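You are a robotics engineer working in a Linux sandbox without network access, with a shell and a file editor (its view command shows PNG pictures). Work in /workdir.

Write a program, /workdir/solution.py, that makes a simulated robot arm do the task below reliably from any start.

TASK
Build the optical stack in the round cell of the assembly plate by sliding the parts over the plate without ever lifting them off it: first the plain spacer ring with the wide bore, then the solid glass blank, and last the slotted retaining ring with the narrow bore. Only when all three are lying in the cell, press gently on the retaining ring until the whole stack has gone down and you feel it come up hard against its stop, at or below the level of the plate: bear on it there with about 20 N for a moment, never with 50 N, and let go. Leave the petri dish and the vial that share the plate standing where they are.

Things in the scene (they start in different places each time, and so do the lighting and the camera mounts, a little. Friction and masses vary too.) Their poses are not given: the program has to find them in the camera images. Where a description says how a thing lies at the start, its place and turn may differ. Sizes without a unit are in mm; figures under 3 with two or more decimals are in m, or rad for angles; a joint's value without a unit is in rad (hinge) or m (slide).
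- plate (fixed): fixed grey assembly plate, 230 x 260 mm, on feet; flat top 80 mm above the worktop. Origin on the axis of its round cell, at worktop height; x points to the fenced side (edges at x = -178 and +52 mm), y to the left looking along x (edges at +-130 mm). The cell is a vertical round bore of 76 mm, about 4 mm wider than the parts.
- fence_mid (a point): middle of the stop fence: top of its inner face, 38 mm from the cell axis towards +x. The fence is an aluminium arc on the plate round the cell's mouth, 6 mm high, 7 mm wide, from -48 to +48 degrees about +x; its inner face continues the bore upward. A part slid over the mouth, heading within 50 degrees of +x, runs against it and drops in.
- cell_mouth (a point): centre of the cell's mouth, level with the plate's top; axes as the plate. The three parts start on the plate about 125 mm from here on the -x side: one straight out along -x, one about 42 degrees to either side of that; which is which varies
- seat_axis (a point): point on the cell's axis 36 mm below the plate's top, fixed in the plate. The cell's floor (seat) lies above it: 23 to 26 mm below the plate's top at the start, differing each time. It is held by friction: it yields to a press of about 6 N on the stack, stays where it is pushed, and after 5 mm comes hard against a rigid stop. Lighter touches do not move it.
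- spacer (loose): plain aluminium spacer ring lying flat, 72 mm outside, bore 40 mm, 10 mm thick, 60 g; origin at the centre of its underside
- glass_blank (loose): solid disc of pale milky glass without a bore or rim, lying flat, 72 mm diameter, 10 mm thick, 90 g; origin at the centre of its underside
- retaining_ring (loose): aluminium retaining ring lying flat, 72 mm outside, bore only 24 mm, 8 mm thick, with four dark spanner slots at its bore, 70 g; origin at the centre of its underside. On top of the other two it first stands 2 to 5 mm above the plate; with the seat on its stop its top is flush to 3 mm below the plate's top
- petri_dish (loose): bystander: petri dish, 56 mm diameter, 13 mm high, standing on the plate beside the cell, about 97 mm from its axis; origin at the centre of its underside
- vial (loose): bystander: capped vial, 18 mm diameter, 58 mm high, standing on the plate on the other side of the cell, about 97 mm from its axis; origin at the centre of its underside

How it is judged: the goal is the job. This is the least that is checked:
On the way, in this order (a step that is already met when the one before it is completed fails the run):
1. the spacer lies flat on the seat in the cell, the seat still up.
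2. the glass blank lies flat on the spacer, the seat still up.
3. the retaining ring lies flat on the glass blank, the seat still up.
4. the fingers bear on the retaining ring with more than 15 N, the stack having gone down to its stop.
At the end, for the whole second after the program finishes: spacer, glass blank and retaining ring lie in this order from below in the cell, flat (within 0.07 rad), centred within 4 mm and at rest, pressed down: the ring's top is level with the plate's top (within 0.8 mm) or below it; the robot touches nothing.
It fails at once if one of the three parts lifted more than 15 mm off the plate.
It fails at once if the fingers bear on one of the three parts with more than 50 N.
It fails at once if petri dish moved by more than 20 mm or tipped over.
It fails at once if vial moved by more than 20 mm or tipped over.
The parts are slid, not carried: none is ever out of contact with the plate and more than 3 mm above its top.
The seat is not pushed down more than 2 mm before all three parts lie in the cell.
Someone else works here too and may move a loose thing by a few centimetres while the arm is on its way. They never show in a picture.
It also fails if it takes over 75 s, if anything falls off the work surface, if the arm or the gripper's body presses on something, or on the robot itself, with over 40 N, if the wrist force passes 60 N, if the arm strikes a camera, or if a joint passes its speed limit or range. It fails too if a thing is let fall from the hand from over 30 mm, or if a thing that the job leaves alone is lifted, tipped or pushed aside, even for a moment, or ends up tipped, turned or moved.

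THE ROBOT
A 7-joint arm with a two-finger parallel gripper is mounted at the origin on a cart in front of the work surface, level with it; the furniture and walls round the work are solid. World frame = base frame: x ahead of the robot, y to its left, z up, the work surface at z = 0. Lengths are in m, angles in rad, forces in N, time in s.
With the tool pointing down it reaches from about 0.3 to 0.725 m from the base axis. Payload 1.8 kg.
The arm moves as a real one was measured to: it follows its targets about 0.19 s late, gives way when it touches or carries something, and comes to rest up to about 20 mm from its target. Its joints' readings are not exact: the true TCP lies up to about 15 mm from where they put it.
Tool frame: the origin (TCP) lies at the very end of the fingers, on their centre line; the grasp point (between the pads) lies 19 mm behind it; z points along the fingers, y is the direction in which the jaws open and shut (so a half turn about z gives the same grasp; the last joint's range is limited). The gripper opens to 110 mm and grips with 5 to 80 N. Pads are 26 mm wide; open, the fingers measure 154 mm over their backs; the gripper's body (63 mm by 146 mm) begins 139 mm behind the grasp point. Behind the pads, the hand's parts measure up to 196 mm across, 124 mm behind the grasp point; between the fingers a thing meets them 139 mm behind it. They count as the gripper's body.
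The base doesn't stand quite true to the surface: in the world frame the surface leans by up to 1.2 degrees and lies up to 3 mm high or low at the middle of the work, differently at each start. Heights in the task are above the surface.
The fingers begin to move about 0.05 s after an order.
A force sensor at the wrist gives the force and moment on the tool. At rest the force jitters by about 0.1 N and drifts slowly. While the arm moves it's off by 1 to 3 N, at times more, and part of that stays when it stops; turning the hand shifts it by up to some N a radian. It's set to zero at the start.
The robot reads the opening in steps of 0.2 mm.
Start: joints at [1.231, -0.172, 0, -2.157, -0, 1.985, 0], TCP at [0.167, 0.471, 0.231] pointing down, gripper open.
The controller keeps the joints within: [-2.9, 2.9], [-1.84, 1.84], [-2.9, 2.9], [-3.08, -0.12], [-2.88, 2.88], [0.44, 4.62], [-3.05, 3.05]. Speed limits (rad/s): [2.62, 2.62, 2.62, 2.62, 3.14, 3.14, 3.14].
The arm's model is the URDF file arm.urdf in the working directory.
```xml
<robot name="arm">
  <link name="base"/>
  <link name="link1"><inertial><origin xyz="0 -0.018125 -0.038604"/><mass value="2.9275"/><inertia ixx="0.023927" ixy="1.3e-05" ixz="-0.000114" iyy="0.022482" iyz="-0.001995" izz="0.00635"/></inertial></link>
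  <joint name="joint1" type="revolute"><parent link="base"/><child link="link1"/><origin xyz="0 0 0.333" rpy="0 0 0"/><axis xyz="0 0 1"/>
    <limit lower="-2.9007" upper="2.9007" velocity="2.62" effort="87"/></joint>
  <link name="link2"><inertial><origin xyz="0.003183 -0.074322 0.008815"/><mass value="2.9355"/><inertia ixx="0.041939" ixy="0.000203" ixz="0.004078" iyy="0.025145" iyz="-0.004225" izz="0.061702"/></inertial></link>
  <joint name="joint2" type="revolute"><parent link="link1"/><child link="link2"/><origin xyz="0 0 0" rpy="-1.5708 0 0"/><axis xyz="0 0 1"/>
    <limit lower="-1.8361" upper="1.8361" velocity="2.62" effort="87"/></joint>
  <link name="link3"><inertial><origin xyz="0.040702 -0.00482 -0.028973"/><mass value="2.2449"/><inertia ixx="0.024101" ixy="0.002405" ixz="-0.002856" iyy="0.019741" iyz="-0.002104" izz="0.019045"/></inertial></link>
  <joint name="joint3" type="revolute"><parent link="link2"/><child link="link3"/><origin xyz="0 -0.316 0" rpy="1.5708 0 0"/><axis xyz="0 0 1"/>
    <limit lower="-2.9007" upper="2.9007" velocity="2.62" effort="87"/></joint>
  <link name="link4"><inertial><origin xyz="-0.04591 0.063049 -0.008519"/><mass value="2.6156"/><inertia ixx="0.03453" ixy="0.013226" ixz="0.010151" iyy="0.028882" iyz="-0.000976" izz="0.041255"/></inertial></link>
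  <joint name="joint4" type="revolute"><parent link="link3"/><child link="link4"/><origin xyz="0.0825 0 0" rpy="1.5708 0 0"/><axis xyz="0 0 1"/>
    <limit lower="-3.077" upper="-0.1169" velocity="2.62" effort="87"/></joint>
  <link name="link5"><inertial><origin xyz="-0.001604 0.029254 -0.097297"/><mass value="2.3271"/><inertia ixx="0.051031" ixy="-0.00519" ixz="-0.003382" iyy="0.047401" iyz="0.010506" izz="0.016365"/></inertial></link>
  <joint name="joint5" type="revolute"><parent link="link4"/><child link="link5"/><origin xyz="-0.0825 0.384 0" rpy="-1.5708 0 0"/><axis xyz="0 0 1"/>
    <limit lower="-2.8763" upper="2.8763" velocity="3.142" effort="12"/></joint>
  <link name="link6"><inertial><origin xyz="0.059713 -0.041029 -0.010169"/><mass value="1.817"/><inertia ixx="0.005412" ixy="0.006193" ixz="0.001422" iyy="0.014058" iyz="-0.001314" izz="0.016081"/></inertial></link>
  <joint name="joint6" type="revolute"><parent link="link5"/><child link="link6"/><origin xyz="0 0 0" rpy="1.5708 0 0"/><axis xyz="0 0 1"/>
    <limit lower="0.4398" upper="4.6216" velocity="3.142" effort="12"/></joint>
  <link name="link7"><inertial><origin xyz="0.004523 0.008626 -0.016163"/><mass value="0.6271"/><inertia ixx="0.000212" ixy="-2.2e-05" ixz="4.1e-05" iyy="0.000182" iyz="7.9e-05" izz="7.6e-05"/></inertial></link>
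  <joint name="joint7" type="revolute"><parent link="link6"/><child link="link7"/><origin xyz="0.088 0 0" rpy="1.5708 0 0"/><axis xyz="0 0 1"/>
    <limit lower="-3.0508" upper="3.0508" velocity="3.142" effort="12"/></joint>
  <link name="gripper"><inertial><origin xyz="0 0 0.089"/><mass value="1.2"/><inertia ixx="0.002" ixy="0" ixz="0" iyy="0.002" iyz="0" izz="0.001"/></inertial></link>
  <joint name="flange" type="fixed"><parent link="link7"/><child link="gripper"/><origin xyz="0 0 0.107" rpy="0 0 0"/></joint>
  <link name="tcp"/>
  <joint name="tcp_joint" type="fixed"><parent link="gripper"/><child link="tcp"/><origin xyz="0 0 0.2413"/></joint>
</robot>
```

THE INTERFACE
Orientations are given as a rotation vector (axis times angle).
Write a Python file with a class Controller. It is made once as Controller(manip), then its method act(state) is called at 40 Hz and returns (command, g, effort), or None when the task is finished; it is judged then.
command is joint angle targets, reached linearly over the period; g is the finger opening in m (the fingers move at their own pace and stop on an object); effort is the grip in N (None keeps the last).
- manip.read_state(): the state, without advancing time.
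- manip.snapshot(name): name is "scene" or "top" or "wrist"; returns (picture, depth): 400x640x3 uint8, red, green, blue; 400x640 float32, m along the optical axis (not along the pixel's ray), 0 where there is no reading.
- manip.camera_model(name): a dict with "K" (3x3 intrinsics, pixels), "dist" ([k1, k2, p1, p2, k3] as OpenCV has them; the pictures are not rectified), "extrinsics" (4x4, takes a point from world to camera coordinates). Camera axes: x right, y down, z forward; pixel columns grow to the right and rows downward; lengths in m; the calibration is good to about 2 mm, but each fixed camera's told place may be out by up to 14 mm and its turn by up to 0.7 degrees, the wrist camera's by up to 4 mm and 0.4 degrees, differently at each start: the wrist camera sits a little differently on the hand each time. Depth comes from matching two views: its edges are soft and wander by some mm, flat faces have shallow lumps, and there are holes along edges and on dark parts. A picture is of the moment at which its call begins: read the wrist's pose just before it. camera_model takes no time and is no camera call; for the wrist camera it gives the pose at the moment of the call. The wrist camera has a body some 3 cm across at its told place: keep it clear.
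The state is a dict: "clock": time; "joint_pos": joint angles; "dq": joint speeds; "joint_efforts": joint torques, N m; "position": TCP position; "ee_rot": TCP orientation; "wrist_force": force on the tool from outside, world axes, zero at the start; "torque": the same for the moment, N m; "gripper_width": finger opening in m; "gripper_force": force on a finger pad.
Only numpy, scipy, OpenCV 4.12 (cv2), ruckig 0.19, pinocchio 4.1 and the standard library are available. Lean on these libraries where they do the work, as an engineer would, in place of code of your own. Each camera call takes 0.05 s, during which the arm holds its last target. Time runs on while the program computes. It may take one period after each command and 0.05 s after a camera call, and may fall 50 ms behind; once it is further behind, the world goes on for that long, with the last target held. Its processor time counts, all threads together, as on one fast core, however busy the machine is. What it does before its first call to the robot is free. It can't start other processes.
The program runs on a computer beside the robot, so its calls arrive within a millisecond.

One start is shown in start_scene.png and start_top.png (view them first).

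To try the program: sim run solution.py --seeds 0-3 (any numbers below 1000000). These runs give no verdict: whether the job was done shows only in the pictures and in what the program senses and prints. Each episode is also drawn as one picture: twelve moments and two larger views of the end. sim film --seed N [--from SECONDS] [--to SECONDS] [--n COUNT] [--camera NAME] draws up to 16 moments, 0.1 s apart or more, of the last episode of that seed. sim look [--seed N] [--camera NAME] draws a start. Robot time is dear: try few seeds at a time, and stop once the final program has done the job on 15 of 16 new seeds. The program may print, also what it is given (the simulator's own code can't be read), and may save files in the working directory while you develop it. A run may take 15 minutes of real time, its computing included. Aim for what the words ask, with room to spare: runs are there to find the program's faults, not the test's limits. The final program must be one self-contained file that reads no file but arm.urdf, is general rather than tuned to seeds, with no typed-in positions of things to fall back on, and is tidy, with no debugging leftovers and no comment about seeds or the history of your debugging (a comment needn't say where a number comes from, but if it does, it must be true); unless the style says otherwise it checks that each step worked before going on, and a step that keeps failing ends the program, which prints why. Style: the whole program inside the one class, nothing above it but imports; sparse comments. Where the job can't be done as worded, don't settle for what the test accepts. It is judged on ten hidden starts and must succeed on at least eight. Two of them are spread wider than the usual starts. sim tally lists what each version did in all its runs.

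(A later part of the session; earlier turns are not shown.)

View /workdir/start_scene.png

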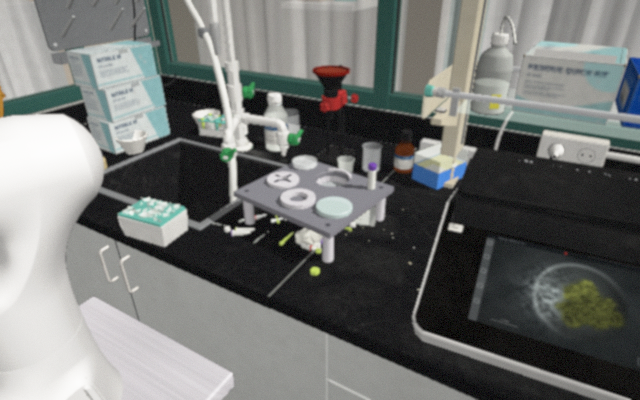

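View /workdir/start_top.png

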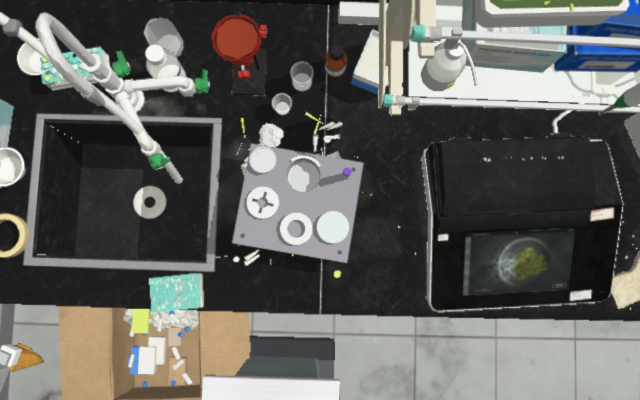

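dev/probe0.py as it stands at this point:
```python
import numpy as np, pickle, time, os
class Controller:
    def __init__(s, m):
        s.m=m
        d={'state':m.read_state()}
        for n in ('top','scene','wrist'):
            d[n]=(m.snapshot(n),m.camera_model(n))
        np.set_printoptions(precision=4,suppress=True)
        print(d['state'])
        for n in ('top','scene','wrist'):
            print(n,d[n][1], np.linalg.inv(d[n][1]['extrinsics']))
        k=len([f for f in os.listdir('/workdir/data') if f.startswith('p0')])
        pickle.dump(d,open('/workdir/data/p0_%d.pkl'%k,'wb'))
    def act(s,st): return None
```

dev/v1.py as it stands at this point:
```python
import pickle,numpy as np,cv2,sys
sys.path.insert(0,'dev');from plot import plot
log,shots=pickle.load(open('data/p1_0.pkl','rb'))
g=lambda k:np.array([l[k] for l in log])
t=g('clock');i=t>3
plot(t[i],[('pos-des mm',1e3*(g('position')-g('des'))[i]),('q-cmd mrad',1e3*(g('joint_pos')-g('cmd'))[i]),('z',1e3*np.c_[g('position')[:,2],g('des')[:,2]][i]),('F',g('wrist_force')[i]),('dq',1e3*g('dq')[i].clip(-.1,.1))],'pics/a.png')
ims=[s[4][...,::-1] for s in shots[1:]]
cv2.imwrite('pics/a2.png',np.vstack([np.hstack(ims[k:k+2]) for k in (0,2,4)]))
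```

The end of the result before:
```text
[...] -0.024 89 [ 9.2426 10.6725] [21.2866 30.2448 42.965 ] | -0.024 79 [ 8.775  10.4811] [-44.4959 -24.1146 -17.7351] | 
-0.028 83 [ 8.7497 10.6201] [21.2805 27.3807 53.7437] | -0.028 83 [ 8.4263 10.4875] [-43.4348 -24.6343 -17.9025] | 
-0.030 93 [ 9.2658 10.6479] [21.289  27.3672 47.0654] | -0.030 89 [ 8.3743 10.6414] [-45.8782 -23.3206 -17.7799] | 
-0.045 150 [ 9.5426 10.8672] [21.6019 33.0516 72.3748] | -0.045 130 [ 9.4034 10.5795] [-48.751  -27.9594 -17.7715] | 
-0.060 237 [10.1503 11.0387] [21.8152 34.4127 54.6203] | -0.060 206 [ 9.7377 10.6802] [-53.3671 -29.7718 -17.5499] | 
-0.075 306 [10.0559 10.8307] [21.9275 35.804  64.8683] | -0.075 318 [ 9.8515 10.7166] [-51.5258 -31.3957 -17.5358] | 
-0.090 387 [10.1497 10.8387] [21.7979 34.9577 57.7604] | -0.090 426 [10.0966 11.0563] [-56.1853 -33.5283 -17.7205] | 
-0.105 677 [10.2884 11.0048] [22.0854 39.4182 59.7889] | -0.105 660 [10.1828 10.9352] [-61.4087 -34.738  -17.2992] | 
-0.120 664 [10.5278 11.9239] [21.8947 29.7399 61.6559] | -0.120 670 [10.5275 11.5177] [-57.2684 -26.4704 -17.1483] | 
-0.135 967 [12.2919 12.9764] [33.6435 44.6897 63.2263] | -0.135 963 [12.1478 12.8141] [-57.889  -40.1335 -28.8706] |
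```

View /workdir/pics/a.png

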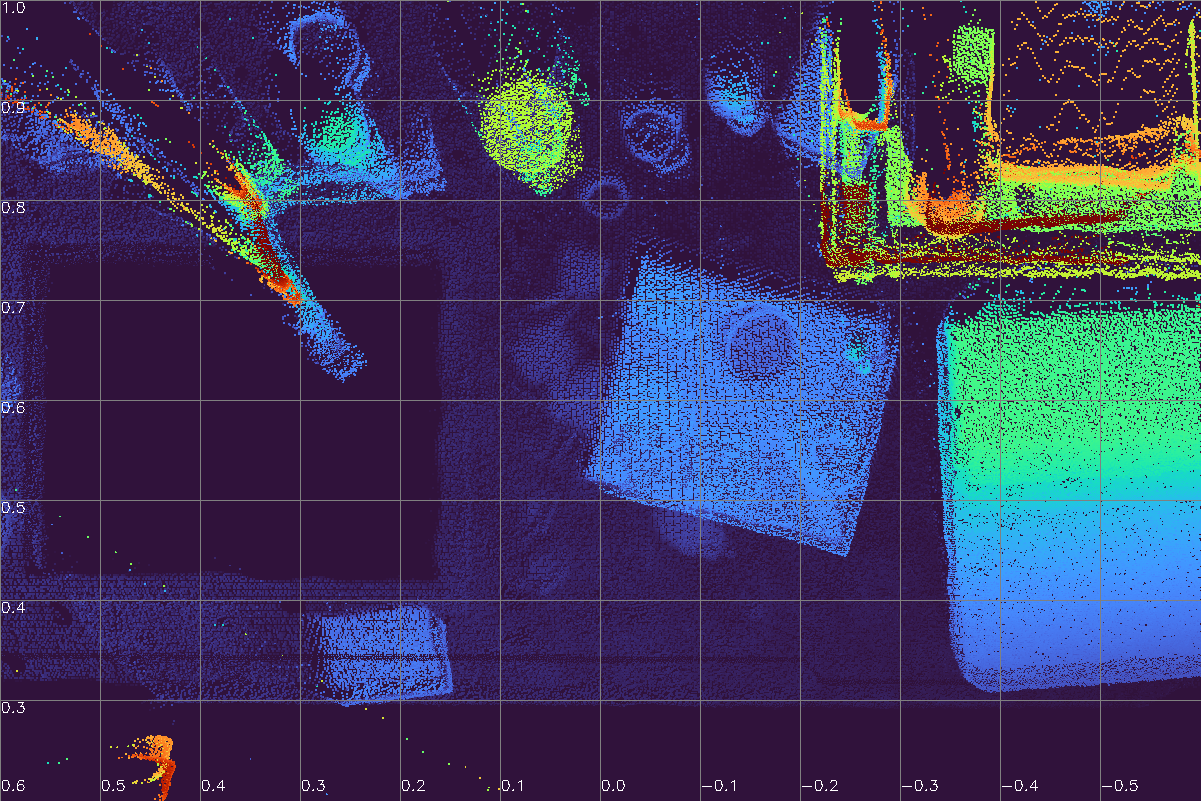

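```bash
cd /workdir; rm pics/look_*; for s in 2 3 4 5 6 7 8 9 10 11 12 13 14 15 16 17; do sim look --seed $s --camera top; done >/dev/null; python3 -c "
import cv2,glob,numpy as np
f=sorted(glob.glob('pics/look_*'),key=lambda s:int(s[10:-4]));I=[cv2.imread(x)[50:310,140:500] for x in f]
cv2.imwrite('pics/a.png',np.vstack([np.hstack(I[k:k+4]) for k in range(0,16,4)]))"
```

View /workdir/pics/a.png

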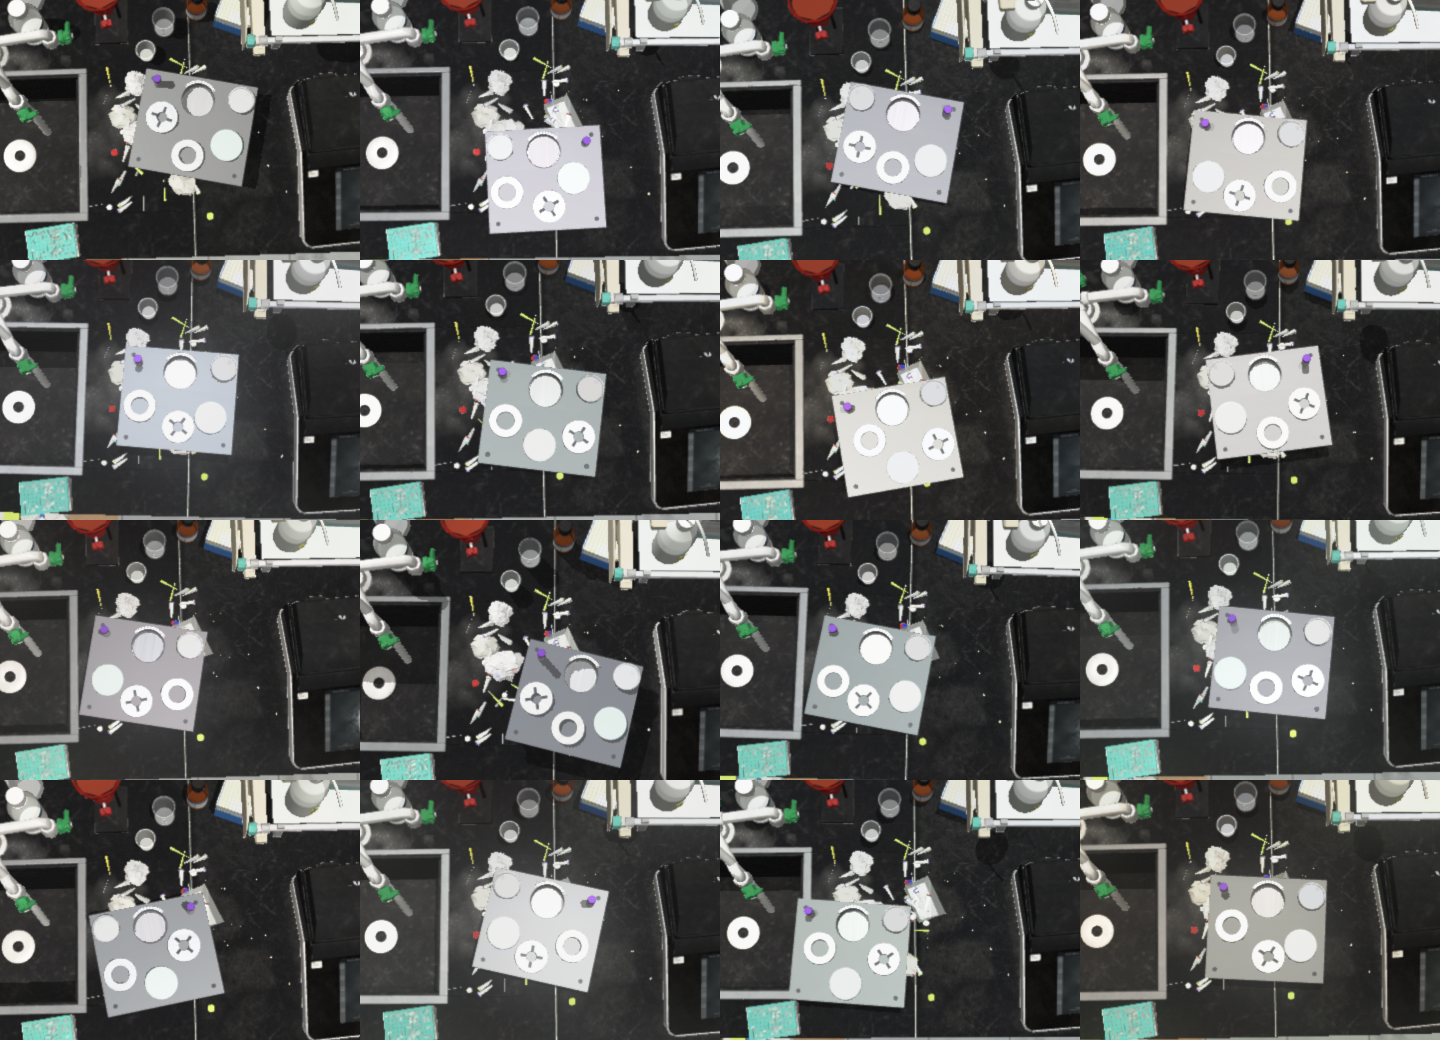

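```bash
cd /workdir; cat > solution.py <<'E'
import cv2
import numpy as np
import pinocchio as pin
from scipy.spatial import cKDTree


class Controller:
    """Pushes each part into the cell between two fingertips, then presses the stack home.

    Places are in the plate frame (origin: centre of the cell's mouth), which every wrist
    picture measures afresh, so that the errors of the joint readings drop out.
    """

    DT = 0.025
    TIME_LIMIT = 72.0
    PARTS = ("spacer", "glass blank", "retaining ring")
    # outer radius, bore radius, height
    SHAPES = {
        "spacer": (0.036, 0.020, 0.010),
        "glass blank": (0.036, 0.0, 0.010),
        "retaining ring": (0.036, 0.012, 0.008),
        "petri dish": (0.028, 0.0, 0.013),
        "vial": (0.009, 0.0, 0.058),
    }
    CELL_RADIUS = 0.038
    PLATE_LOW, PLATE_HIGH = np.array([-0.178, -0.13]), np.array([0.052, 0.13])
    GRID, GRID_LOW, GRID_SHAPE = 0.002, np.array([-0.24, -0.19]), (176, 190)

    OPENING = 0.042
    FINGER_FRONT = 0.010  # the fingers' front faces, along tool x
    CRADLE = 0.039  # from the TCP to the centre of a part that touches both fingers
    STANDOFF = 0.009
    PUSH_HEIGHT, HOVER_HEIGHT = 0.003, 0.024
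    SURVEY = np.array([-0.135, 0.0, 0.125])
    PRESS_FORCE = 20.0

    LAG, INERTIA = 0.22, 0.015
    FRICTION = np.array([0.011, 0.016, 0.010, 0.016, 0.010, 0.016, 0.018])
    KP, KD, KI = 3.0, 0.15, 10.0

    class Retry(Exception):
        pass

    class Failure(Exception):
        pass

    def __init__(self, manip):
        self.manip = manip
        self.model = pin.buildModelFromUrdf("arm.urdf")
        self.data = self.model.createData()
        self.tcp = self.model.getFrameId("tcp")
        self.state = manip.read_state()
        self.q_ref = self.state["joint_pos"].copy()
        self.q_last = self.q_ref.copy()
        self.v_last = np.zeros(7)
        self.integral = np.zeros(7)
        self.integrating = True
        self.tip_offset = np.zeros(3)  # true fingertip centre in the tool frame, as the camera sees it
        self.finger_mask = None
        self.level = None  # height of what lies uppermost in the cell
        self.things = {}
        self.waiting = list(self.PARTS)
        self.steps = self.job()

    def act(self, state):
        self.state = state
        try:
            if state["clock"] > self.TIME_LIMIT:
                raise self.Failure("out of time")
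            next(self.steps)
        except StopIteration:
            return None
        except self.Failure as failure:
            print(f"Giving up: {failure}")
            return None
        return self.servo(), self.OPENING, 40.0

    # ---------------------------------------------------------------- the job

    def job(self):
        self.wrist_rays = self.rays(self.manip.camera_model("wrist"))
        self.find_plate()
        yield from self.leave_start()
        yield from self.insist("finding the cell", self.first_survey)
        yield from self.insist("touching the plate", self.touch_plate)
        for name in self.PARTS:
            yield from self.insist(f"sliding in the {name}", self.slide_in, name)
        yield from self.insist("pressing the stack", self.press)
        print("Done: the stack is built and pressed against its stop.")

    def insist(self, title, step, *args):
        for _ in range(4):
            try:
                yield from step(*args)
                return
            except self.Retry as retry:
                reason = retry
                print(f"{self.state['clock']:.1f} s, {title}: {reason}")
            yield from self.rise()
        raise self.Failure(f"{title} keeps failing: {reason}")

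    def first_survey(self):
        yield from self.pause(0.3)
        self.level = None
        self.look()
        missing = [name for name in self.SHAPES if name not in self.things]
        if missing:
            raise self.Retry(f"cannot see: {', '.join(missing)}")

    def touch_plate(self):
        """Calibrates the fingertips' height against the wrist camera."""
        seen = self.look()
        spots = np.mgrid[-0.16:-0.03:0.004, -0.09:0.09:0.004].reshape(2, -1).T
        tips = spots[:, None] + np.array([[0, 0.024], [0, -0.024]])
        room = np.minimum(tips - self.PLATE_LOW, self.PLATE_HIGH - tips).min(-1)
        room = np.minimum(room, np.linalg.norm(tips, axis=-1) - self.CELL_RADIUS)
        for name, place in self.things.items():
            radius = 0.035 if name == "vial" else self.SHAPES[name][0]
            room = np.minimum(room, np.linalg.norm(tips - place, axis=-1) - radius)
        spot = spots[room.min(1).argmax()]
        yield from self.descend(spot, self.HOVER_HEIGHT, 0.0)
        self.check_unmoved(seen, self.look())
        yield from self.move(np.r_[spot, 0.010], 0.0, 0.5)
        yield from self.feel_down(-0.010)
        yield from self.pause(0.15)
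        self.look()
        gap = self.tip()[2]
        if abs(gap) > 0.007:
            raise self.Retry("the fingers stopped on something other than the plate")
        self.tip_offset[2] += gap
        self.goal = self.tip()
        yield from self.rise()

    def slide_in(self, name):
        seen = self.look()
        if self.lies_in_cell(name):
            return
        if name not in seen:
            raise self.Retry("cannot see it on the plate")
        path, heading = self.plan(name)
        yield from self.descend(self.behind(path[0], heading[0], self.STANDOFF), self.HOVER_HEIGHT, heading[0])
        self.check_unmoved(seen, self.look())
        path += np.linspace(1, 0, len(path))[:, None] * (self.things[name] - path[0])
        start = self.behind(path[0], heading[0], self.STANDOFF)
        yield from self.move(np.r_[start, self.PUSH_HEIGHT], heading[0], 0.7, limit=7.0)
        yield from self.pause(0.1)
        self.check_unmoved(seen, self.look())

        track = np.c_[self.behind(path, heading), heading]
        track = np.vstack([np.r_[start, heading[0]], track])
        split = max(2, 1 + int(np.argmax(np.linalg.norm(path, axis=1) < 0.05)))
        yield from self.push(track[:split + 1], 0.045)
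        yield from self.pause(0.1)
        now = self.look()
        if name not in now:
            raise self.Retry("lost sight of it")
        slip = self.turn(-self.yaw) @ (now.pop(name) - self.tip()[:2]) - [self.CRADLE, 0]
        if np.linalg.norm(slip) > 0.006:
            raise self.Retry("it is not between the fingers")
        self.check_unmoved(seen, now, 0.015)

        rest = track[split:].copy()
        rest[:, :2] -= self.turn(heading[-1]) @ slip
        rest[0, :2] = self.tip()[:2]
        self.goal[:2] = rest[0, :2]
        for extra in (0.0005, 0.003, 0.005):
            ahead = np.r_[self.turn(heading[-1])[:, 0], 0]
            end = rest[-1].copy()
            yield from self.push(np.vstack([rest, end + extra * ahead]), 0.028, stop_at=6.0)
            yield from self.push(np.array([np.r_[self.goal[:2], self.yaw], end - 0.008 * ahead]), 0.03)
            yield from self.pause(0.15)
            self.look()
            if self.lies_in_cell(name):
                yield from self.rise()
                return
            rest = np.array([end - 0.008 * ahead, end])
        raise self.Retry("it does not lie flat in the cell")

    def lies_in_cell(self, name):
        level, tilt = self.cell_top(name)
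        if tilt > 0.04 or abs(level - self.level - self.SHAPES[name][2]) > 0.003:
            return False
        print(f"{self.state['clock']:.1f} s: the {name} lies in the cell, top at {level * 1e3:.1f} mm")
        self.level = level
        self.waiting.remove(name)
        del self.things[name]
        return True

    def press(self):
        self.look()
        yaws = np.radians(np.arange(-80, 81, 10))
        room = np.minimum(self.headroom(np.zeros((len(yaws), 2)), yaws), 0.05)
        vial = self.things["vial"]
        for side in (0.035, -0.035):
            fingers = side * np.c_[-np.sin(yaws), np.cos(yaws)]
            room = np.minimum(room, np.linalg.norm(fingers - vial, axis=1) - 0.015)
        yaw = yaws[np.argmax(room - 0.005 * abs(yaws))]
        yield from self.descend(np.zeros(2), self.HOVER_HEIGHT, yaw)
        self.look()
        yield from self.move(np.r_[0, 0, self.level + 0.005], yaw, 0.6)
        zero = yield from self.feel_down(self.level - 0.012)

        self.integrating = False
        forces, heights = [], []
        for _ in range(int(6.0 / self.DT)):
            forces.append(self.state["wrist_force"][2] - zero)
            heights.append(self.tip()[2])
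            steady = np.abs(np.array(forces[-32:]) - self.PRESS_FORCE).max() < 2.0
            home = len(forces) > 32 and steady and np.ptp(heights[-32:]) < 0.0005
            if home or forces[-1] > 35.0:
                break
            self.goal[2] -= np.clip(0.0012 * (self.PRESS_FORCE - forces[-1]), -0.02, 0.008) * self.DT
            self.aim(self.goal, yaw)
            yield
        yield from self.move(np.r_[0, 0, heights[-1] + 0.004], yaw, 0.6)
        self.integrating = True
        yield from self.rise()
        self.look()
        level, tilt = self.cell_top(self.PARTS[-1])
        print(f"{self.state['clock']:.1f} s: pressed with {forces[-1]:.1f} N, top at {level * 1e3:.1f} mm")
        if not home:
            raise self.Retry("did not feel the stop")
        if level > 0.0008 or tilt > 0.04:
            raise self.Retry("the ring is not down level with the plate")

    def check_unmoved(self, before, now, tolerance=0.008):
        for name in before.keys() & now.keys():
            if np.linalg.norm(before[name] - now[name]) > tolerance:
                raise self.Retry(f"the {name} has moved")

    # ---------------------------------------------------------------- planning

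    def plan(self, name):
        """The best of a fan of Bezier curves from the part to the cell: centres and headings."""
        start = self.things[name]
        chord = np.arctan2(-start[1], -start[0])
        first, last = np.radians(np.mgrid[-60:61:5, -45:46:5].reshape(2, -1))
        first = first + chord
        reach = np.linalg.norm(start) / 3
        control = np.zeros((len(first), 4, 2))
        control[:, 0] = start
        control[:, 1] = start + reach * np.c_[np.cos(first), np.sin(first)]
        control[:, 2] = -reach * np.c_[np.cos(last), np.sin(last)]
        u = np.linspace(0, 1, 41)[:, None]
        paths = np.hstack([(1 - u) ** 3, 3 * u * (1 - u) ** 2, 3 * u * u * (1 - u), u ** 3]) @ control
        tangent = np.gradient(paths, axis=1, edge_order=2)
        heading = np.arctan2(tangent[..., 1], tangent[..., 0])
        # The cradle holds a part well off its own heading, so the hand need only turn evenly.
        even = np.c_[np.ones(len(u)), u]
        yaw = heading @ (even @ np.linalg.pinv(even))
        skew = np.abs(heading - yaw).max(1)

        hand = self.behind(paths, yaw)
        hand[:, 0] = self.behind(paths[:, 0], yaw[:, 0], self.STANDOFF)
        across = np.stack([-np.sin(yaw), np.cos(yaw)], -1)
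        cost = np.abs(np.diff(heading)).sum(1) + 4 * np.maximum(np.abs(last) - 0.5, 0)
        cost += 100 * np.maximum(skew - 0.3, 0)
        safe = np.ones(len(paths), bool)
        for other, place in self.things.items():
            if other == name:
                continue
            radius = self.SHAPES[other][0]
            part_gap = np.linalg.norm(paths[:, 1:] - place, axis=-1).min(1) - radius - 0.036
            finger_radius = 0.022 if other == "vial" else 0.011
            finger_gap = np.min([np.linalg.norm(hand + side * across - place, axis=-1)
                                 for side in (0.025, -0.025)], axis=0) - radius - finger_radius
            gap = np.minimum(part_gap, finger_gap.min(1))
            cost += (np.maximum(0.004 - finger_gap[:, 0], 0) / 0.001) ** 2
            if other in self.PARTS:
                cost += (np.maximum(0.006 - gap, 0) / 0.004) ** 2
            else:
                cost += (np.maximum(0.012 - gap, 0) / 0.002) ** 2
                safe &= gap > 0.002
        edge = np.minimum(paths - self.PLATE_LOW, self.PLATE_HIGH - paths).min(-1)
        safe &= edge.min(1) > np.minimum(edge[:, 0], 0.025) - 0.002
        room = self.headroom(hand[:, ::10], yaw[:, ::10]).min(1)
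        cost += (np.maximum(0.035 - room, 0) / 0.008) ** 2
        if not safe.any():
            raise self.Retry("there is no way past the dish and the vial")
        best = np.where(safe, cost, np.inf).argmin()
        return paths[best], yaw[best]

    def behind(self, centre, yaw, gap=0.0):
        return centre - (self.CRADLE + gap) * np.stack([np.cos(yaw), np.sin(yaw)], -1)

    def headroom(self, place, yaw):
        """Horizontal room between tall furniture and the wrist, camera and gripper body."""
        ahead = np.stack([np.cos(yaw), np.sin(yaw)], -1)
        left = np.stack([-np.sin(yaw), np.cos(yaw)], -1)
        circles = ((0, 0, 0.055), (0.08, 0, 0.022), (0, 0.045, 0.042), (0, -0.045, 0.042))
        return np.min([self.furniture.query(place + x * ahead + y * left, distance_upper_bound=0.12)[0] - r
                       for x, y, r in circles], axis=0)

    @staticmethod
    def turn(angle):
        return np.array([[np.cos(angle), -np.sin(angle)], [np.sin(angle), np.cos(angle)]])

    # ---------------------------------------------------------------- vision

    @staticmethod
    def rays(camera):
        pixels = np.mgrid[:400, :640][::-1].reshape(2, -1).T.astype(np.float32)
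        flat = cv2.undistortPoints(pixels[:, None], camera["K"], camera["dist"])
        return np.dstack([flat.reshape(400, 640, 2), np.ones((400, 640), np.float32)])

    @staticmethod
    def cloud(rays, depth, pose):
        return cv2.transform(rays * depth[..., None], pose[:3].astype(np.float32))

    @staticmethod
    def height_map(points, low, step, shape):
        index = np.floor((points[:, :2] - low) / step + 0.5).astype(int)
        inside = (index >= 0).all(1) & (index < shape).all(1)
        cell = np.ravel_multi_index(index[inside].T, shape)
        count = np.bincount(cell, minlength=np.prod(shape)).reshape(shape)
        total = np.bincount(cell, points[inside, 2], np.prod(shape)).reshape(shape)
        return (total / np.maximum(count, 1)).astype(np.float32), (count > 0).astype(np.float32)

    def find_plate(self):
        """Rough pose of the plate, and the tall furniture round it, from the top camera."""
        camera = self.manip.camera_model("top")
        rays = self.rays(camera)
        low, step, middle = np.array([0.1, -0.5]), 0.004, 0.063
        a, b = np.mgrid[-46:47, -46:47] * step
        for _ in range(3):
            depth = self.manip.snapshot("top")[1]
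            points = self.cloud(rays, depth, np.linalg.inv(camera["extrinsics"]))[depth > 0]
            heights = np.clip(self.height_map(points, low, step, (210, 250))[0], 0, 0.12)
            best = 0.0
            for yaw in np.radians(np.arange(-70, 71, 2)):
                xy = np.dstack([a, b]) @ self.turn(yaw) - [middle, 0]
                inset = np.minimum(xy - self.PLATE_LOW, self.PLATE_HIGH - xy).min(-1)
                radius = np.linalg.norm(xy, axis=-1)
                template = 0.08 * (inset > 0) - 0.025 * (radius < self.CELL_RADIUS)
                weight = (inset > -0.012) * (1 + 2.0 * (radius < 0.05))
                score = cv2.matchTemplate(heights, template.astype(np.float32), cv2.TM_CCOEFF_NORMED,
                                          mask=weight.astype(np.float32))
                score[~(score <= 1)] = 0
                if score.max() > best:
                    best = score.max()
                    corner = np.array(np.unravel_index(score.argmax(), score.shape))
                    self.frame = np.eye(4)
                    self.frame[:2, :2] = self.turn(yaw)
                    self.frame[:3, 3] = np.r_[low + (corner + 46) * step + middle * self.turn(yaw)[:, 0], 0.08]
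            if best > 0.55:
                break
        else:
            raise self.Failure("cannot find the plate")
        local = (points - self.frame[:3, 3]) @ self.frame[:3, :3]
        tall = (local[:, 2] > 0.12) & (np.linalg.norm(local[:, :2], axis=1) < 0.33)
        self.furniture = cKDTree(np.unique(np.round(local[tall, :2] / step), axis=0) * step)

    def look(self):
        """Measures the plate frame and the loose things anew; returns those in view."""
        state = self.manip.read_state()
        self.camera = self.manip.camera_model("wrist")
        depth = self.manip.snapshot("wrist")[1]
        pose = np.linalg.inv(self.camera["extrinsics"])
        if self.finger_mask is None:
            self.find_fingers(depth, pose, state)
        valid = (depth > 0) & ~self.finger_mask

        def local_cloud():
            points = self.cloud(self.wrist_rays, depth, np.linalg.inv(self.frame) @ pose)
            points[~valid] = np.nan
            return points

        self.level_frame(local_cloud()[::4, ::4].reshape(-1, 3))
        self.view = local_cloud()
        if self.level is None:
            centre = self.match(self.raster(-0.03, 0.0), self.CELL_RADIUS, 0.0, -0.0245, 0.005)
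            if centre is None:
                raise self.Retry("cannot see the cell")
            self.frame[:3, 3] += self.frame[:3, :2] @ centre
            self.view = local_cloud()
            self.level = self.cell_top("glass blank")[0]
        centre = self.rim(np.zeros(2), self.CELL_RADIUS, self.level, fenced=True) if self.level < -0.002 \
            else self.rim(np.zeros(2), self.SHAPES[self.PARTS[-1]][0], self.level)
        if centre is not None:
            self.frame[:3, 3] += self.frame[:3, :2] @ centre
            self.view = local_cloud()

        seen = {}
        raster = self.raster(0.0, 0.016)
        for name in self.waiting + ["petri dish"]:
            radius, bore, height = self.SHAPES[name]
            rough = self.match(raster, radius, bore, height, 0.0026)
            if rough is not None:
                fine = self.rim(rough, radius, height)
                seen[name] = rough if fine is None else fine
        cap = self.view[np.abs(self.view[..., 2] - self.SHAPES["vial"][2]) < 0.004][:, :2]
        cap = cap[((cap > self.PLATE_LOW) & (cap < self.PLATE_HIGH)).all(1)]
        if len(cap) > 80:
            seen["vial"] = np.median(cap, axis=0)
        self.things.update(seen)
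        return seen

    def find_fingers(self, depth, pose, state):
        tool = pin.SE3(pin.exp3(state["ee_rot"]), state["position"]).inverse().homogeneous
        x, y, z = cv2.split(self.cloud(self.wrist_rays, depth, tool @ pose))
        hand = (depth > 0) & (np.abs(x) < 0.04) & (np.abs(y) < 0.11) & (z < 0.015)
        pads = hand & (z > -0.07) & (z < -0.02) & (np.abs(y) < 0.045)
        if min((pads & (y > 0)).sum(), (pads & (y < 0)).sum()) < 100:
            raise self.Retry("cannot see the fingers")
        self.finger_mask = cv2.dilate(hand.astype(np.uint8), np.ones((7, 7), np.uint8)) > 0
        self.tip_offset[0] = np.percentile(x[pads], 70) - self.FINGER_FRONT
        self.tip_offset[1] = (np.percentile(y[pads & (y > 0)], 5) + np.percentile(y[pads & (y < 0)], 95)) / 2

    def level_frame(self, points):
        inside = ((points[:, :2] > self.PLATE_LOW) & (points[:, :2] < self.PLATE_HIGH)).all(1)
        points = points[inside & (np.abs(points[:, 2]) < 0.04)]
        if len(points) < 500:
            raise self.Retry("cannot see the plate")
        basis = np.c_[points[:, :2], np.ones(len(points))]
        plane = np.array([0, 0, np.percentile(points[:, 2], 40)])
        for band in (0.005, 0.004, 0.003, 0.002, 0.002, 0.002):
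            near = np.abs(points[:, 2] - basis @ plane) < band
            plane = np.linalg.lstsq(basis[near], points[near, 2], rcond=None)[0]
        tilt = pin.exp3(np.array([plane[1], -plane[0], 0]))
        self.frame = self.frame @ pin.SE3(tilt, np.array([0, 0, plane[2]])).homogeneous

    def raster(self, lowest, highest):
        points = self.view[np.abs(self.view[..., 2]) < 0.035]
        heights, known = self.height_map(points, self.GRID_LOW, self.GRID, self.GRID_SHAPE)
        return np.clip(heights, lowest, highest), known

    def match(self, raster, radius, bore, height, tolerance):
        """Centre of the best fit of a ring on flat ground to a height map, if it is good."""
        heights, known = raster
        r = np.hypot(*np.mgrid[-23:24, -23:24]) * self.GRID
        soft = (np.abs(r - radius) < 0.0015) | (np.abs(r - bore) < 0.0015)
        weight = ((r < radius + 0.006) & ~soft).astype(np.float32)
        template = weight * np.float32(height) * ((r > bore) & (r < radius))

        def correlate(image, kernel):
            return cv2.filter2D(image, -1, kernel, borderType=cv2.BORDER_CONSTANT)

        count = correlate(known, weight)
        error = correlate(heights ** 2, weight) - 2 * correlate(heights, template) + correlate(known, template ** 2)
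        error = np.where(count > 0.7 * weight.sum(), error / np.maximum(count, 1), np.inf)
        best = np.unravel_index(error.argmin(), error.shape)
        return self.GRID_LOW + self.GRID * np.array(best) if error[best] < tolerance ** 2 else None

    def rim(self, centre, radius, inner, fenced=False):
        """Refines a circle's centre from where the depth steps from `inner` to the plate's level."""
        to_camera = self.camera["extrinsics"] @ self.frame
        eye = np.linalg.inv(to_camera)[:2, 3]
        angle = np.linspace(-np.pi, np.pi, 90, endpoint=False)
        normal = np.c_[np.cos(angle), np.sin(angle)]
        outer = np.where(fenced & (np.abs(angle) < np.radians(48)), 0.006, 0.0)
        half = (inner + outer) / 2
        offsets = np.linspace(-0.005, 0.005, 21)
        heights = np.ascontiguousarray(self.view[..., 2])
        for _ in range(3):
            edge = centre + radius * normal
            # A wall in view is crossed at half height; a hidden one at its upper edge.
            in_view = ((eye - edge) * normal).sum(1) * (inner - outer) > 0
            z = np.where(in_view, half, np.maximum(inner, outer))
            xy = edge[:, None] + offsets[:, None] * normal[:, None]
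            samples = np.dstack([xy, np.repeat(z[:, None], len(offsets), 1)]).reshape(-1, 3)
            pixels = cv2.projectPoints(samples @ to_camera[:3, :3].T + to_camera[:3, 3], np.zeros(3), np.zeros(3),
                                       self.camera["K"], self.camera["dist"])[0].reshape(len(angle), -1, 2)
            profile = cv2.remap(heights, pixels.astype(np.float32), None, cv2.INTER_NEAREST, borderValue=np.nan)
            share = (profile - outer[:, None]) / (inner - outer)[:, None]
            good = (np.isnan(share).sum(1) <= 2) & (np.abs(share[:, 0] - 1) < 0.4) & (np.abs(share[:, -1]) < 0.4)
            shift = ((share > 0.5).sum(1) + np.isnan(share).sum(1) / 2 - len(offsets) / 2) * 0.0005
            basis = np.c_[normal, np.ones(len(angle))]
            for band in (0.002, 0.0015, None):
                if good.sum() < 0.4 * len(angle):
                    return None
                fit = np.linalg.lstsq(np.vstack([basis[good], [0, 0, 3]]), np.r_[shift[good], 0], rcond=None)[0]
                if band:
                    good &= np.abs(shift - basis @ fit) < band
            centre = centre + fit[:2]
        return centre

    def cell_top(self, name):
        """Height and tilt of the uppermost face in the cell, taken where that part has metal or glass."""
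        radius = np.linalg.norm(self.view[..., :2], axis=-1)
        points = self.view[(radius > self.SHAPES[name][1] + 0.005) & (radius < 0.031)]
        if len(points) < 200:
            raise self.Retry("cannot see into the cell")
        basis = np.c_[points[:, :2], np.ones(len(points))]
        near = np.ones(len(points), bool)
        for _ in range(4):
            plane = np.linalg.lstsq(basis[near], points[near, 2], rcond=None)[0]
            error = np.abs(points[:, 2] - basis @ plane)
            near = error <= 3 * np.median(error)
        return plane[2], np.hypot(*plane[:2])

    # ---------------------------------------------------------------- motion

    def servo(self):
        """Outer loop that makes up for the arm's lag and joint friction."""
        speed = (self.q_ref - self.q_last) / self.DT
        acceleration = np.clip((speed - self.v_last) / self.DT, -3, 3)
        error = self.q_last - self.state["joint_pos"]
        self.q_last, self.v_last = self.q_ref.copy(), speed
        if self.integrating:
            self.integral = np.clip(self.integral + self.KI * self.DT * np.clip(error, -0.005, 0.005), -0.04, 0.04)
        command = (self.q_ref + self.LAG * speed + self.INERTIA * acceleration
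                   + self.FRICTION * np.tanh(speed / 0.01) + self.integral
                   + self.KP * np.clip(error, -0.05, 0.05) + self.KD * (speed - self.state["dq"]))
        return np.clip(command, self.model.lowerPositionLimit + 0.02, self.model.upperPositionLimit - 0.02)

    def tip(self):
        world = self.state["position"] + pin.exp3(self.state["ee_rot"]) @ self.tip_offset
        return (world - self.frame[:3, 3]) @ self.frame[:3, :3]

    def solve(self, place, yaw, q):
        rotation = self.frame[:3, :3] @ pin.rpy.rpyToMatrix(np.pi, 0, yaw)
        position = self.frame[:3, :3] @ place + self.frame[:3, 3] - rotation @ self.tip_offset
        for _ in range(40):
            jacobian = pin.computeFrameJacobian(self.model, self.data, q, self.tcp, pin.LOCAL_WORLD_ALIGNED)
            pose = pin.updateFramePlacement(self.model, self.data, self.tcp)
            error = np.r_[position - pose.translation, pin.log3(rotation @ pose.rotation.T)]
            if np.abs(error).max() < 1e-6:
                return q
            jacobian[:, 2] = 0  # joint 3 stays put, which keeps the elbow up
            change = jacobian.T @ np.linalg.solve(jacobian @ jacobian.T + 1e-6 * np.eye(6), error)
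            q = q + change * min(1.0, 0.3 / np.abs(change).max())
        raise self.Failure("the target is out of reach")

    def aim(self, place, yaw):
        self.goal, self.yaw = np.array(place), yaw
        self.q_ref = self.solve(self.goal, yaw, self.q_ref)

    def ramp(self, duration):
        u = np.linspace(0, 1, int(duration / self.DT) + 1)[1:]
        return u ** 3 * (10 - 15 * u + 6 * u * u)

    def pause(self, duration):
        for _ in range(round(duration / self.DT)):
            yield

    def leave_start(self):
        self.goal, self.yaw = self.SURVEY.copy(), 0.0
        start = self.q_ref
        end = self.solve(self.goal, self.yaw, np.array([0, 0, 0, -2.1, 0, 2.1, 0.0]))
        for u in self.ramp(max(1.5, 1.4 * np.abs(end - start).max())):
            self.q_ref = start + u * (end - start)
            yield

    def follow(self, curve, duration, limit):
        """Runs along curve(u) -> (x, y, z, yaw); returns False if the force changes by more than limit."""
        # A look shifts the frame a little; that jump is blended away over the move.
        first = curve(0.0)
        jump = self.q_ref - self.solve(first[:3], first[3], self.q_ref)
        zero = self.state["wrist_force"].copy()
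        excess = 0
        for u in self.ramp(duration):
            pose = curve(u)
            self.aim(pose[:3], pose[3])
            self.q_ref = self.q_ref + jump * (1 - u)
            yield
            excess = excess + 1 if np.linalg.norm(self.state["wrist_force"] - zero) > limit else 0
            if excess >= 2:
                self.give_way()
                return False
        return True

    def give_way(self):
        self.aim(self.tip(), self.yaw)
        self.q_last, self.v_last = self.q_ref.copy(), np.zeros(7)

    def move(self, place, yaw, duration, corner=None, limit=np.inf):
        start, end = np.r_[self.goal, self.yaw], np.r_[place, yaw]
        via = (start + end) / 2 if corner is None else corner

        def curve(u):
            return (1 - u) ** 3 * start + 3 * u * (1 - u) * via + u ** 3 * end

        if not (yield from self.follow(curve, duration, limit)):
            raise self.Retry("the hand ran into something")

    def descend(self, spot, height, yaw):
        duration = max(1.4, 1.5 * abs(yaw - self.yaw))
        yield from self.move(np.r_[spot, height], yaw, duration, np.r_[spot, self.goal[2], yaw], limit=15.0)
        yield from self.pause(0.15)

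    def rise(self):
        corner = np.r_[self.goal[:2], self.SURVEY[2], self.yaw]
        yield from self.move(self.SURVEY, 0.0, max(1.4, 1.5 * abs(self.yaw)), corner)
        yield from self.pause(0.15)

    def push(self, track, speed, stop_at=None):
        """Slides the fingertips along rows of (x, y, yaw), just clear of the plate."""
        along = np.r_[0, np.cumsum(np.linalg.norm(np.diff(track[:, :2], axis=0), axis=1))]

        def curve(u):
            x, y, yaw = (np.interp(u * along[-1], along, column) for column in track.T)
            return np.array([x, y, self.PUSH_HEIGHT, yaw])

        free = yield from self.follow(curve, max(0.4, along[-1] / speed), stop_at or 12.0)
        if not free and stop_at is None:
            raise self.Retry("the way is blocked")

    def feel_down(self, lowest):
        """Lowers the fingertips until they touch; returns the force reading from before the touch."""
        readings = []
        for _ in range(8):
            yield
            readings.append(self.state["wrist_force"][2])
        zero = np.mean(readings[3:])
        while self.state["wrist_force"][2] - zero < 3.5:
            if self.goal[2] < lowest:
                raise self.Retry("felt nothing where a surface should be")
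            self.aim(self.goal - [0, 0, 0.01 * self.DT], self.yaw)
            yield
        return zero
E
cat > dev/dbg.py <<'E'

import pickle, os, time
Base=Controller
class Controller(Base):
    def __init__(s,m):
        s.log=[];s.shots=[]
        class M:
            def __getattr__(_,k): return getattr(m,k)
            def snapshot(_,n):
                st=m.read_state();cm=m.camera_model(n);r=m.snapshot(n); s.shots.append(dict(n=n,st=st,cm=cm,im=r[0],dep=r[1])); return r
        np.set_printoptions(precision=1,suppress=True,linewidth=200)
        super().__init__(M())
    def look(s):
        o=s.frame[:3,3].copy(); r=super().look()
        s.shots[-1].update(frame=s.frame.copy(),seen=dict(r),level=s.level,waiting=list(s.waiting))
        cr=''
        if s.waiting and s.waiting[0] in r and s.tip()[2]<.01: cr='cradle %s'%(1e3*s.turn(-s.yaw)@(r[s.waiting[0]]-s.tip()[:2]))
        if VERB: print('  look %.1f'%s.state['clock'],'shift',1e3*(s.frame[:3,3]-o),'tip',1e3*s.tip(),' '.join('%s%s'%(k[:3],1e3*v) for k,v in r.items()),cr)
        elif cr and np.linalg.norm(r[s.waiting[0]])<.056: print('  ',cr)
        return r
    def plan(s,n):
        p,y=super().plan(n)
        gaps={k[:3]:round(1e3*(np.linalg.norm(p-v,axis=1).min()-.036-s.SHAPES[k][0])) for k,v in s.things.items() if k!=n}
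        print('  plan',n,1e3*p[0],'yaw',np.degrees(y[[0,-1]]),gaps,'head %.0f'%(1e3*s.headroom(s.behind(p,y),y).min())); return p,y
    def act(s,st):
        r=super().act(st)
        if r is None:
            print('  offset',1e3*s.tip_offset,'cell',1e3*s.frame[:3,3],'seat %.1f'%(1e3*([x['level'] for x in s.shots if 'level' in x]+[0])[0]))
            k=len([f for f in os.listdir('/workdir/data') if f.startswith('r')]); print('  file r%d'%k)
            pickle.dump((s.log,s.shots),open('/workdir/data/r%d.pkl'%k,'wb'))
        elif hasattr(s,'goal'): s.log.append(dict(st,cmd=r[0],ref=s.q_ref.copy(),tip=s.tip(),goal=s.goal.copy(),I=s.integral.copy()))
        return r
E
cat > dev/mk.sh <<'E'
(cat solution.py; echo "VERB=${1:-0}"; cat dev/dbg.py) > dev/run.py
E
cat > dev/off.py <<'E'
import sys,pickle,numpy as np,time
sys.path.insert(0,'.');from solution import Controller
np.set_printoptions(precision=1,suppress=True,linewidth=200)
log,shots=pickle.load(open('data/p1_0.pkl','rb'))
class M:
    def read_state(s): return s.sh[2]
    def camera_model(s,n): return s.sh[3]
    def snapshot(s,n): return s.sh[4],s.sh[5]
m=M();m.sh=shots[0];c=Controller(m);t=time.process_time();c.find_plate();print(c.frame*1e3,time.process_time()-t)
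c.wrist_rays=c.rays(shots[1][3])
for sh in shots:
    if sh[0]!='wrist':continue
    m.sh=sh;t=time.process_time();r=c.look();print(round(time.process_time()-t,3),c.frame[:3,3]*1e3,c.level,c.tip_offset*1e3,{k:v*1e3 for k,v in r.items()})
for n in c.PARTS:
    t=time.process_time();p,y=c.plan(n);print(time.process_time()-t,p[::10].ravel()*1e3,np.degrees(y[::10]))
E
python3 dev/off.py
```

```text
[[ 970.3  241.9    0.   661.1]
 [-241.9  970.3    0.  -155.2]
 [   0.     0.  1000.    80. ]
 [   0.     0.     0.  1000. ]] 0.7776497769999999
0.315 [ 654.5 -165.6   86.6] -0.02495486587516414 [0.2 1.9 0. ] {'spacer': array([-87.6, -88.8]), 'glass blank': array([-87.2,  89.3]), 'retaining ring': array([-127.4,    7. ]), 'vial': array([ 11. , -96.7], dtype=float32)}
0.097 [ 654.8 -163.9   86.9] -0.02495486587516414 [0.2 1.9 0. ] {'spacer': array([-87.2, -89.1]), 'glass blank': array([-87.3,  89. ]), 'retaining ring': array([-127.2,    6.5])}
0.09 [ 654.3 -164.3   86.4] -0.02495486587516414 [0.2 1.9 0. ] {'spacer': array([-87., -89.]), 'retaining ring': array([-127. ,    6.7]), 'vial': array([ 12.6, -96.7], dtype=float32)}
0.089 [ 654.6 -163.8   86.2] -0.02495486587516414 [0.2 1.9 0. ] {'retaining ring': array([-127.5,    6. ]), 'vial': array([ 12. , -96.6], dtype=float32)}
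0.077 [ 654.5 -164.4   86.5] -0.02495486587516414 [0.2 1.9 0. ] {'retaining ring': array([-127.4,    6.6]), 'vial': array([ 12.4, -96.5], dtype=float32)}
0.016953082999999758 [-87.  -89.  -67.4 -64.5 -47.1 -40.3 -25.1 -18.2   0.    0. ] [55.7 50.6 45.5 40.3 35.2]
0.013801975999999883 [-87.3  89.  -67.6  64.5 -47.2  40.3 -25.1  18.2   0.    0. ] [-55.6 -50.5 -45.4 -40.3 -35.2]
0.018081768000000054 [-127.4    6.6  -95.5    5.2  -63.7    3.9  -31.8    2.3    0.     0. ] [-2.  -2.5 -3.  -3.5 -4. ]
```

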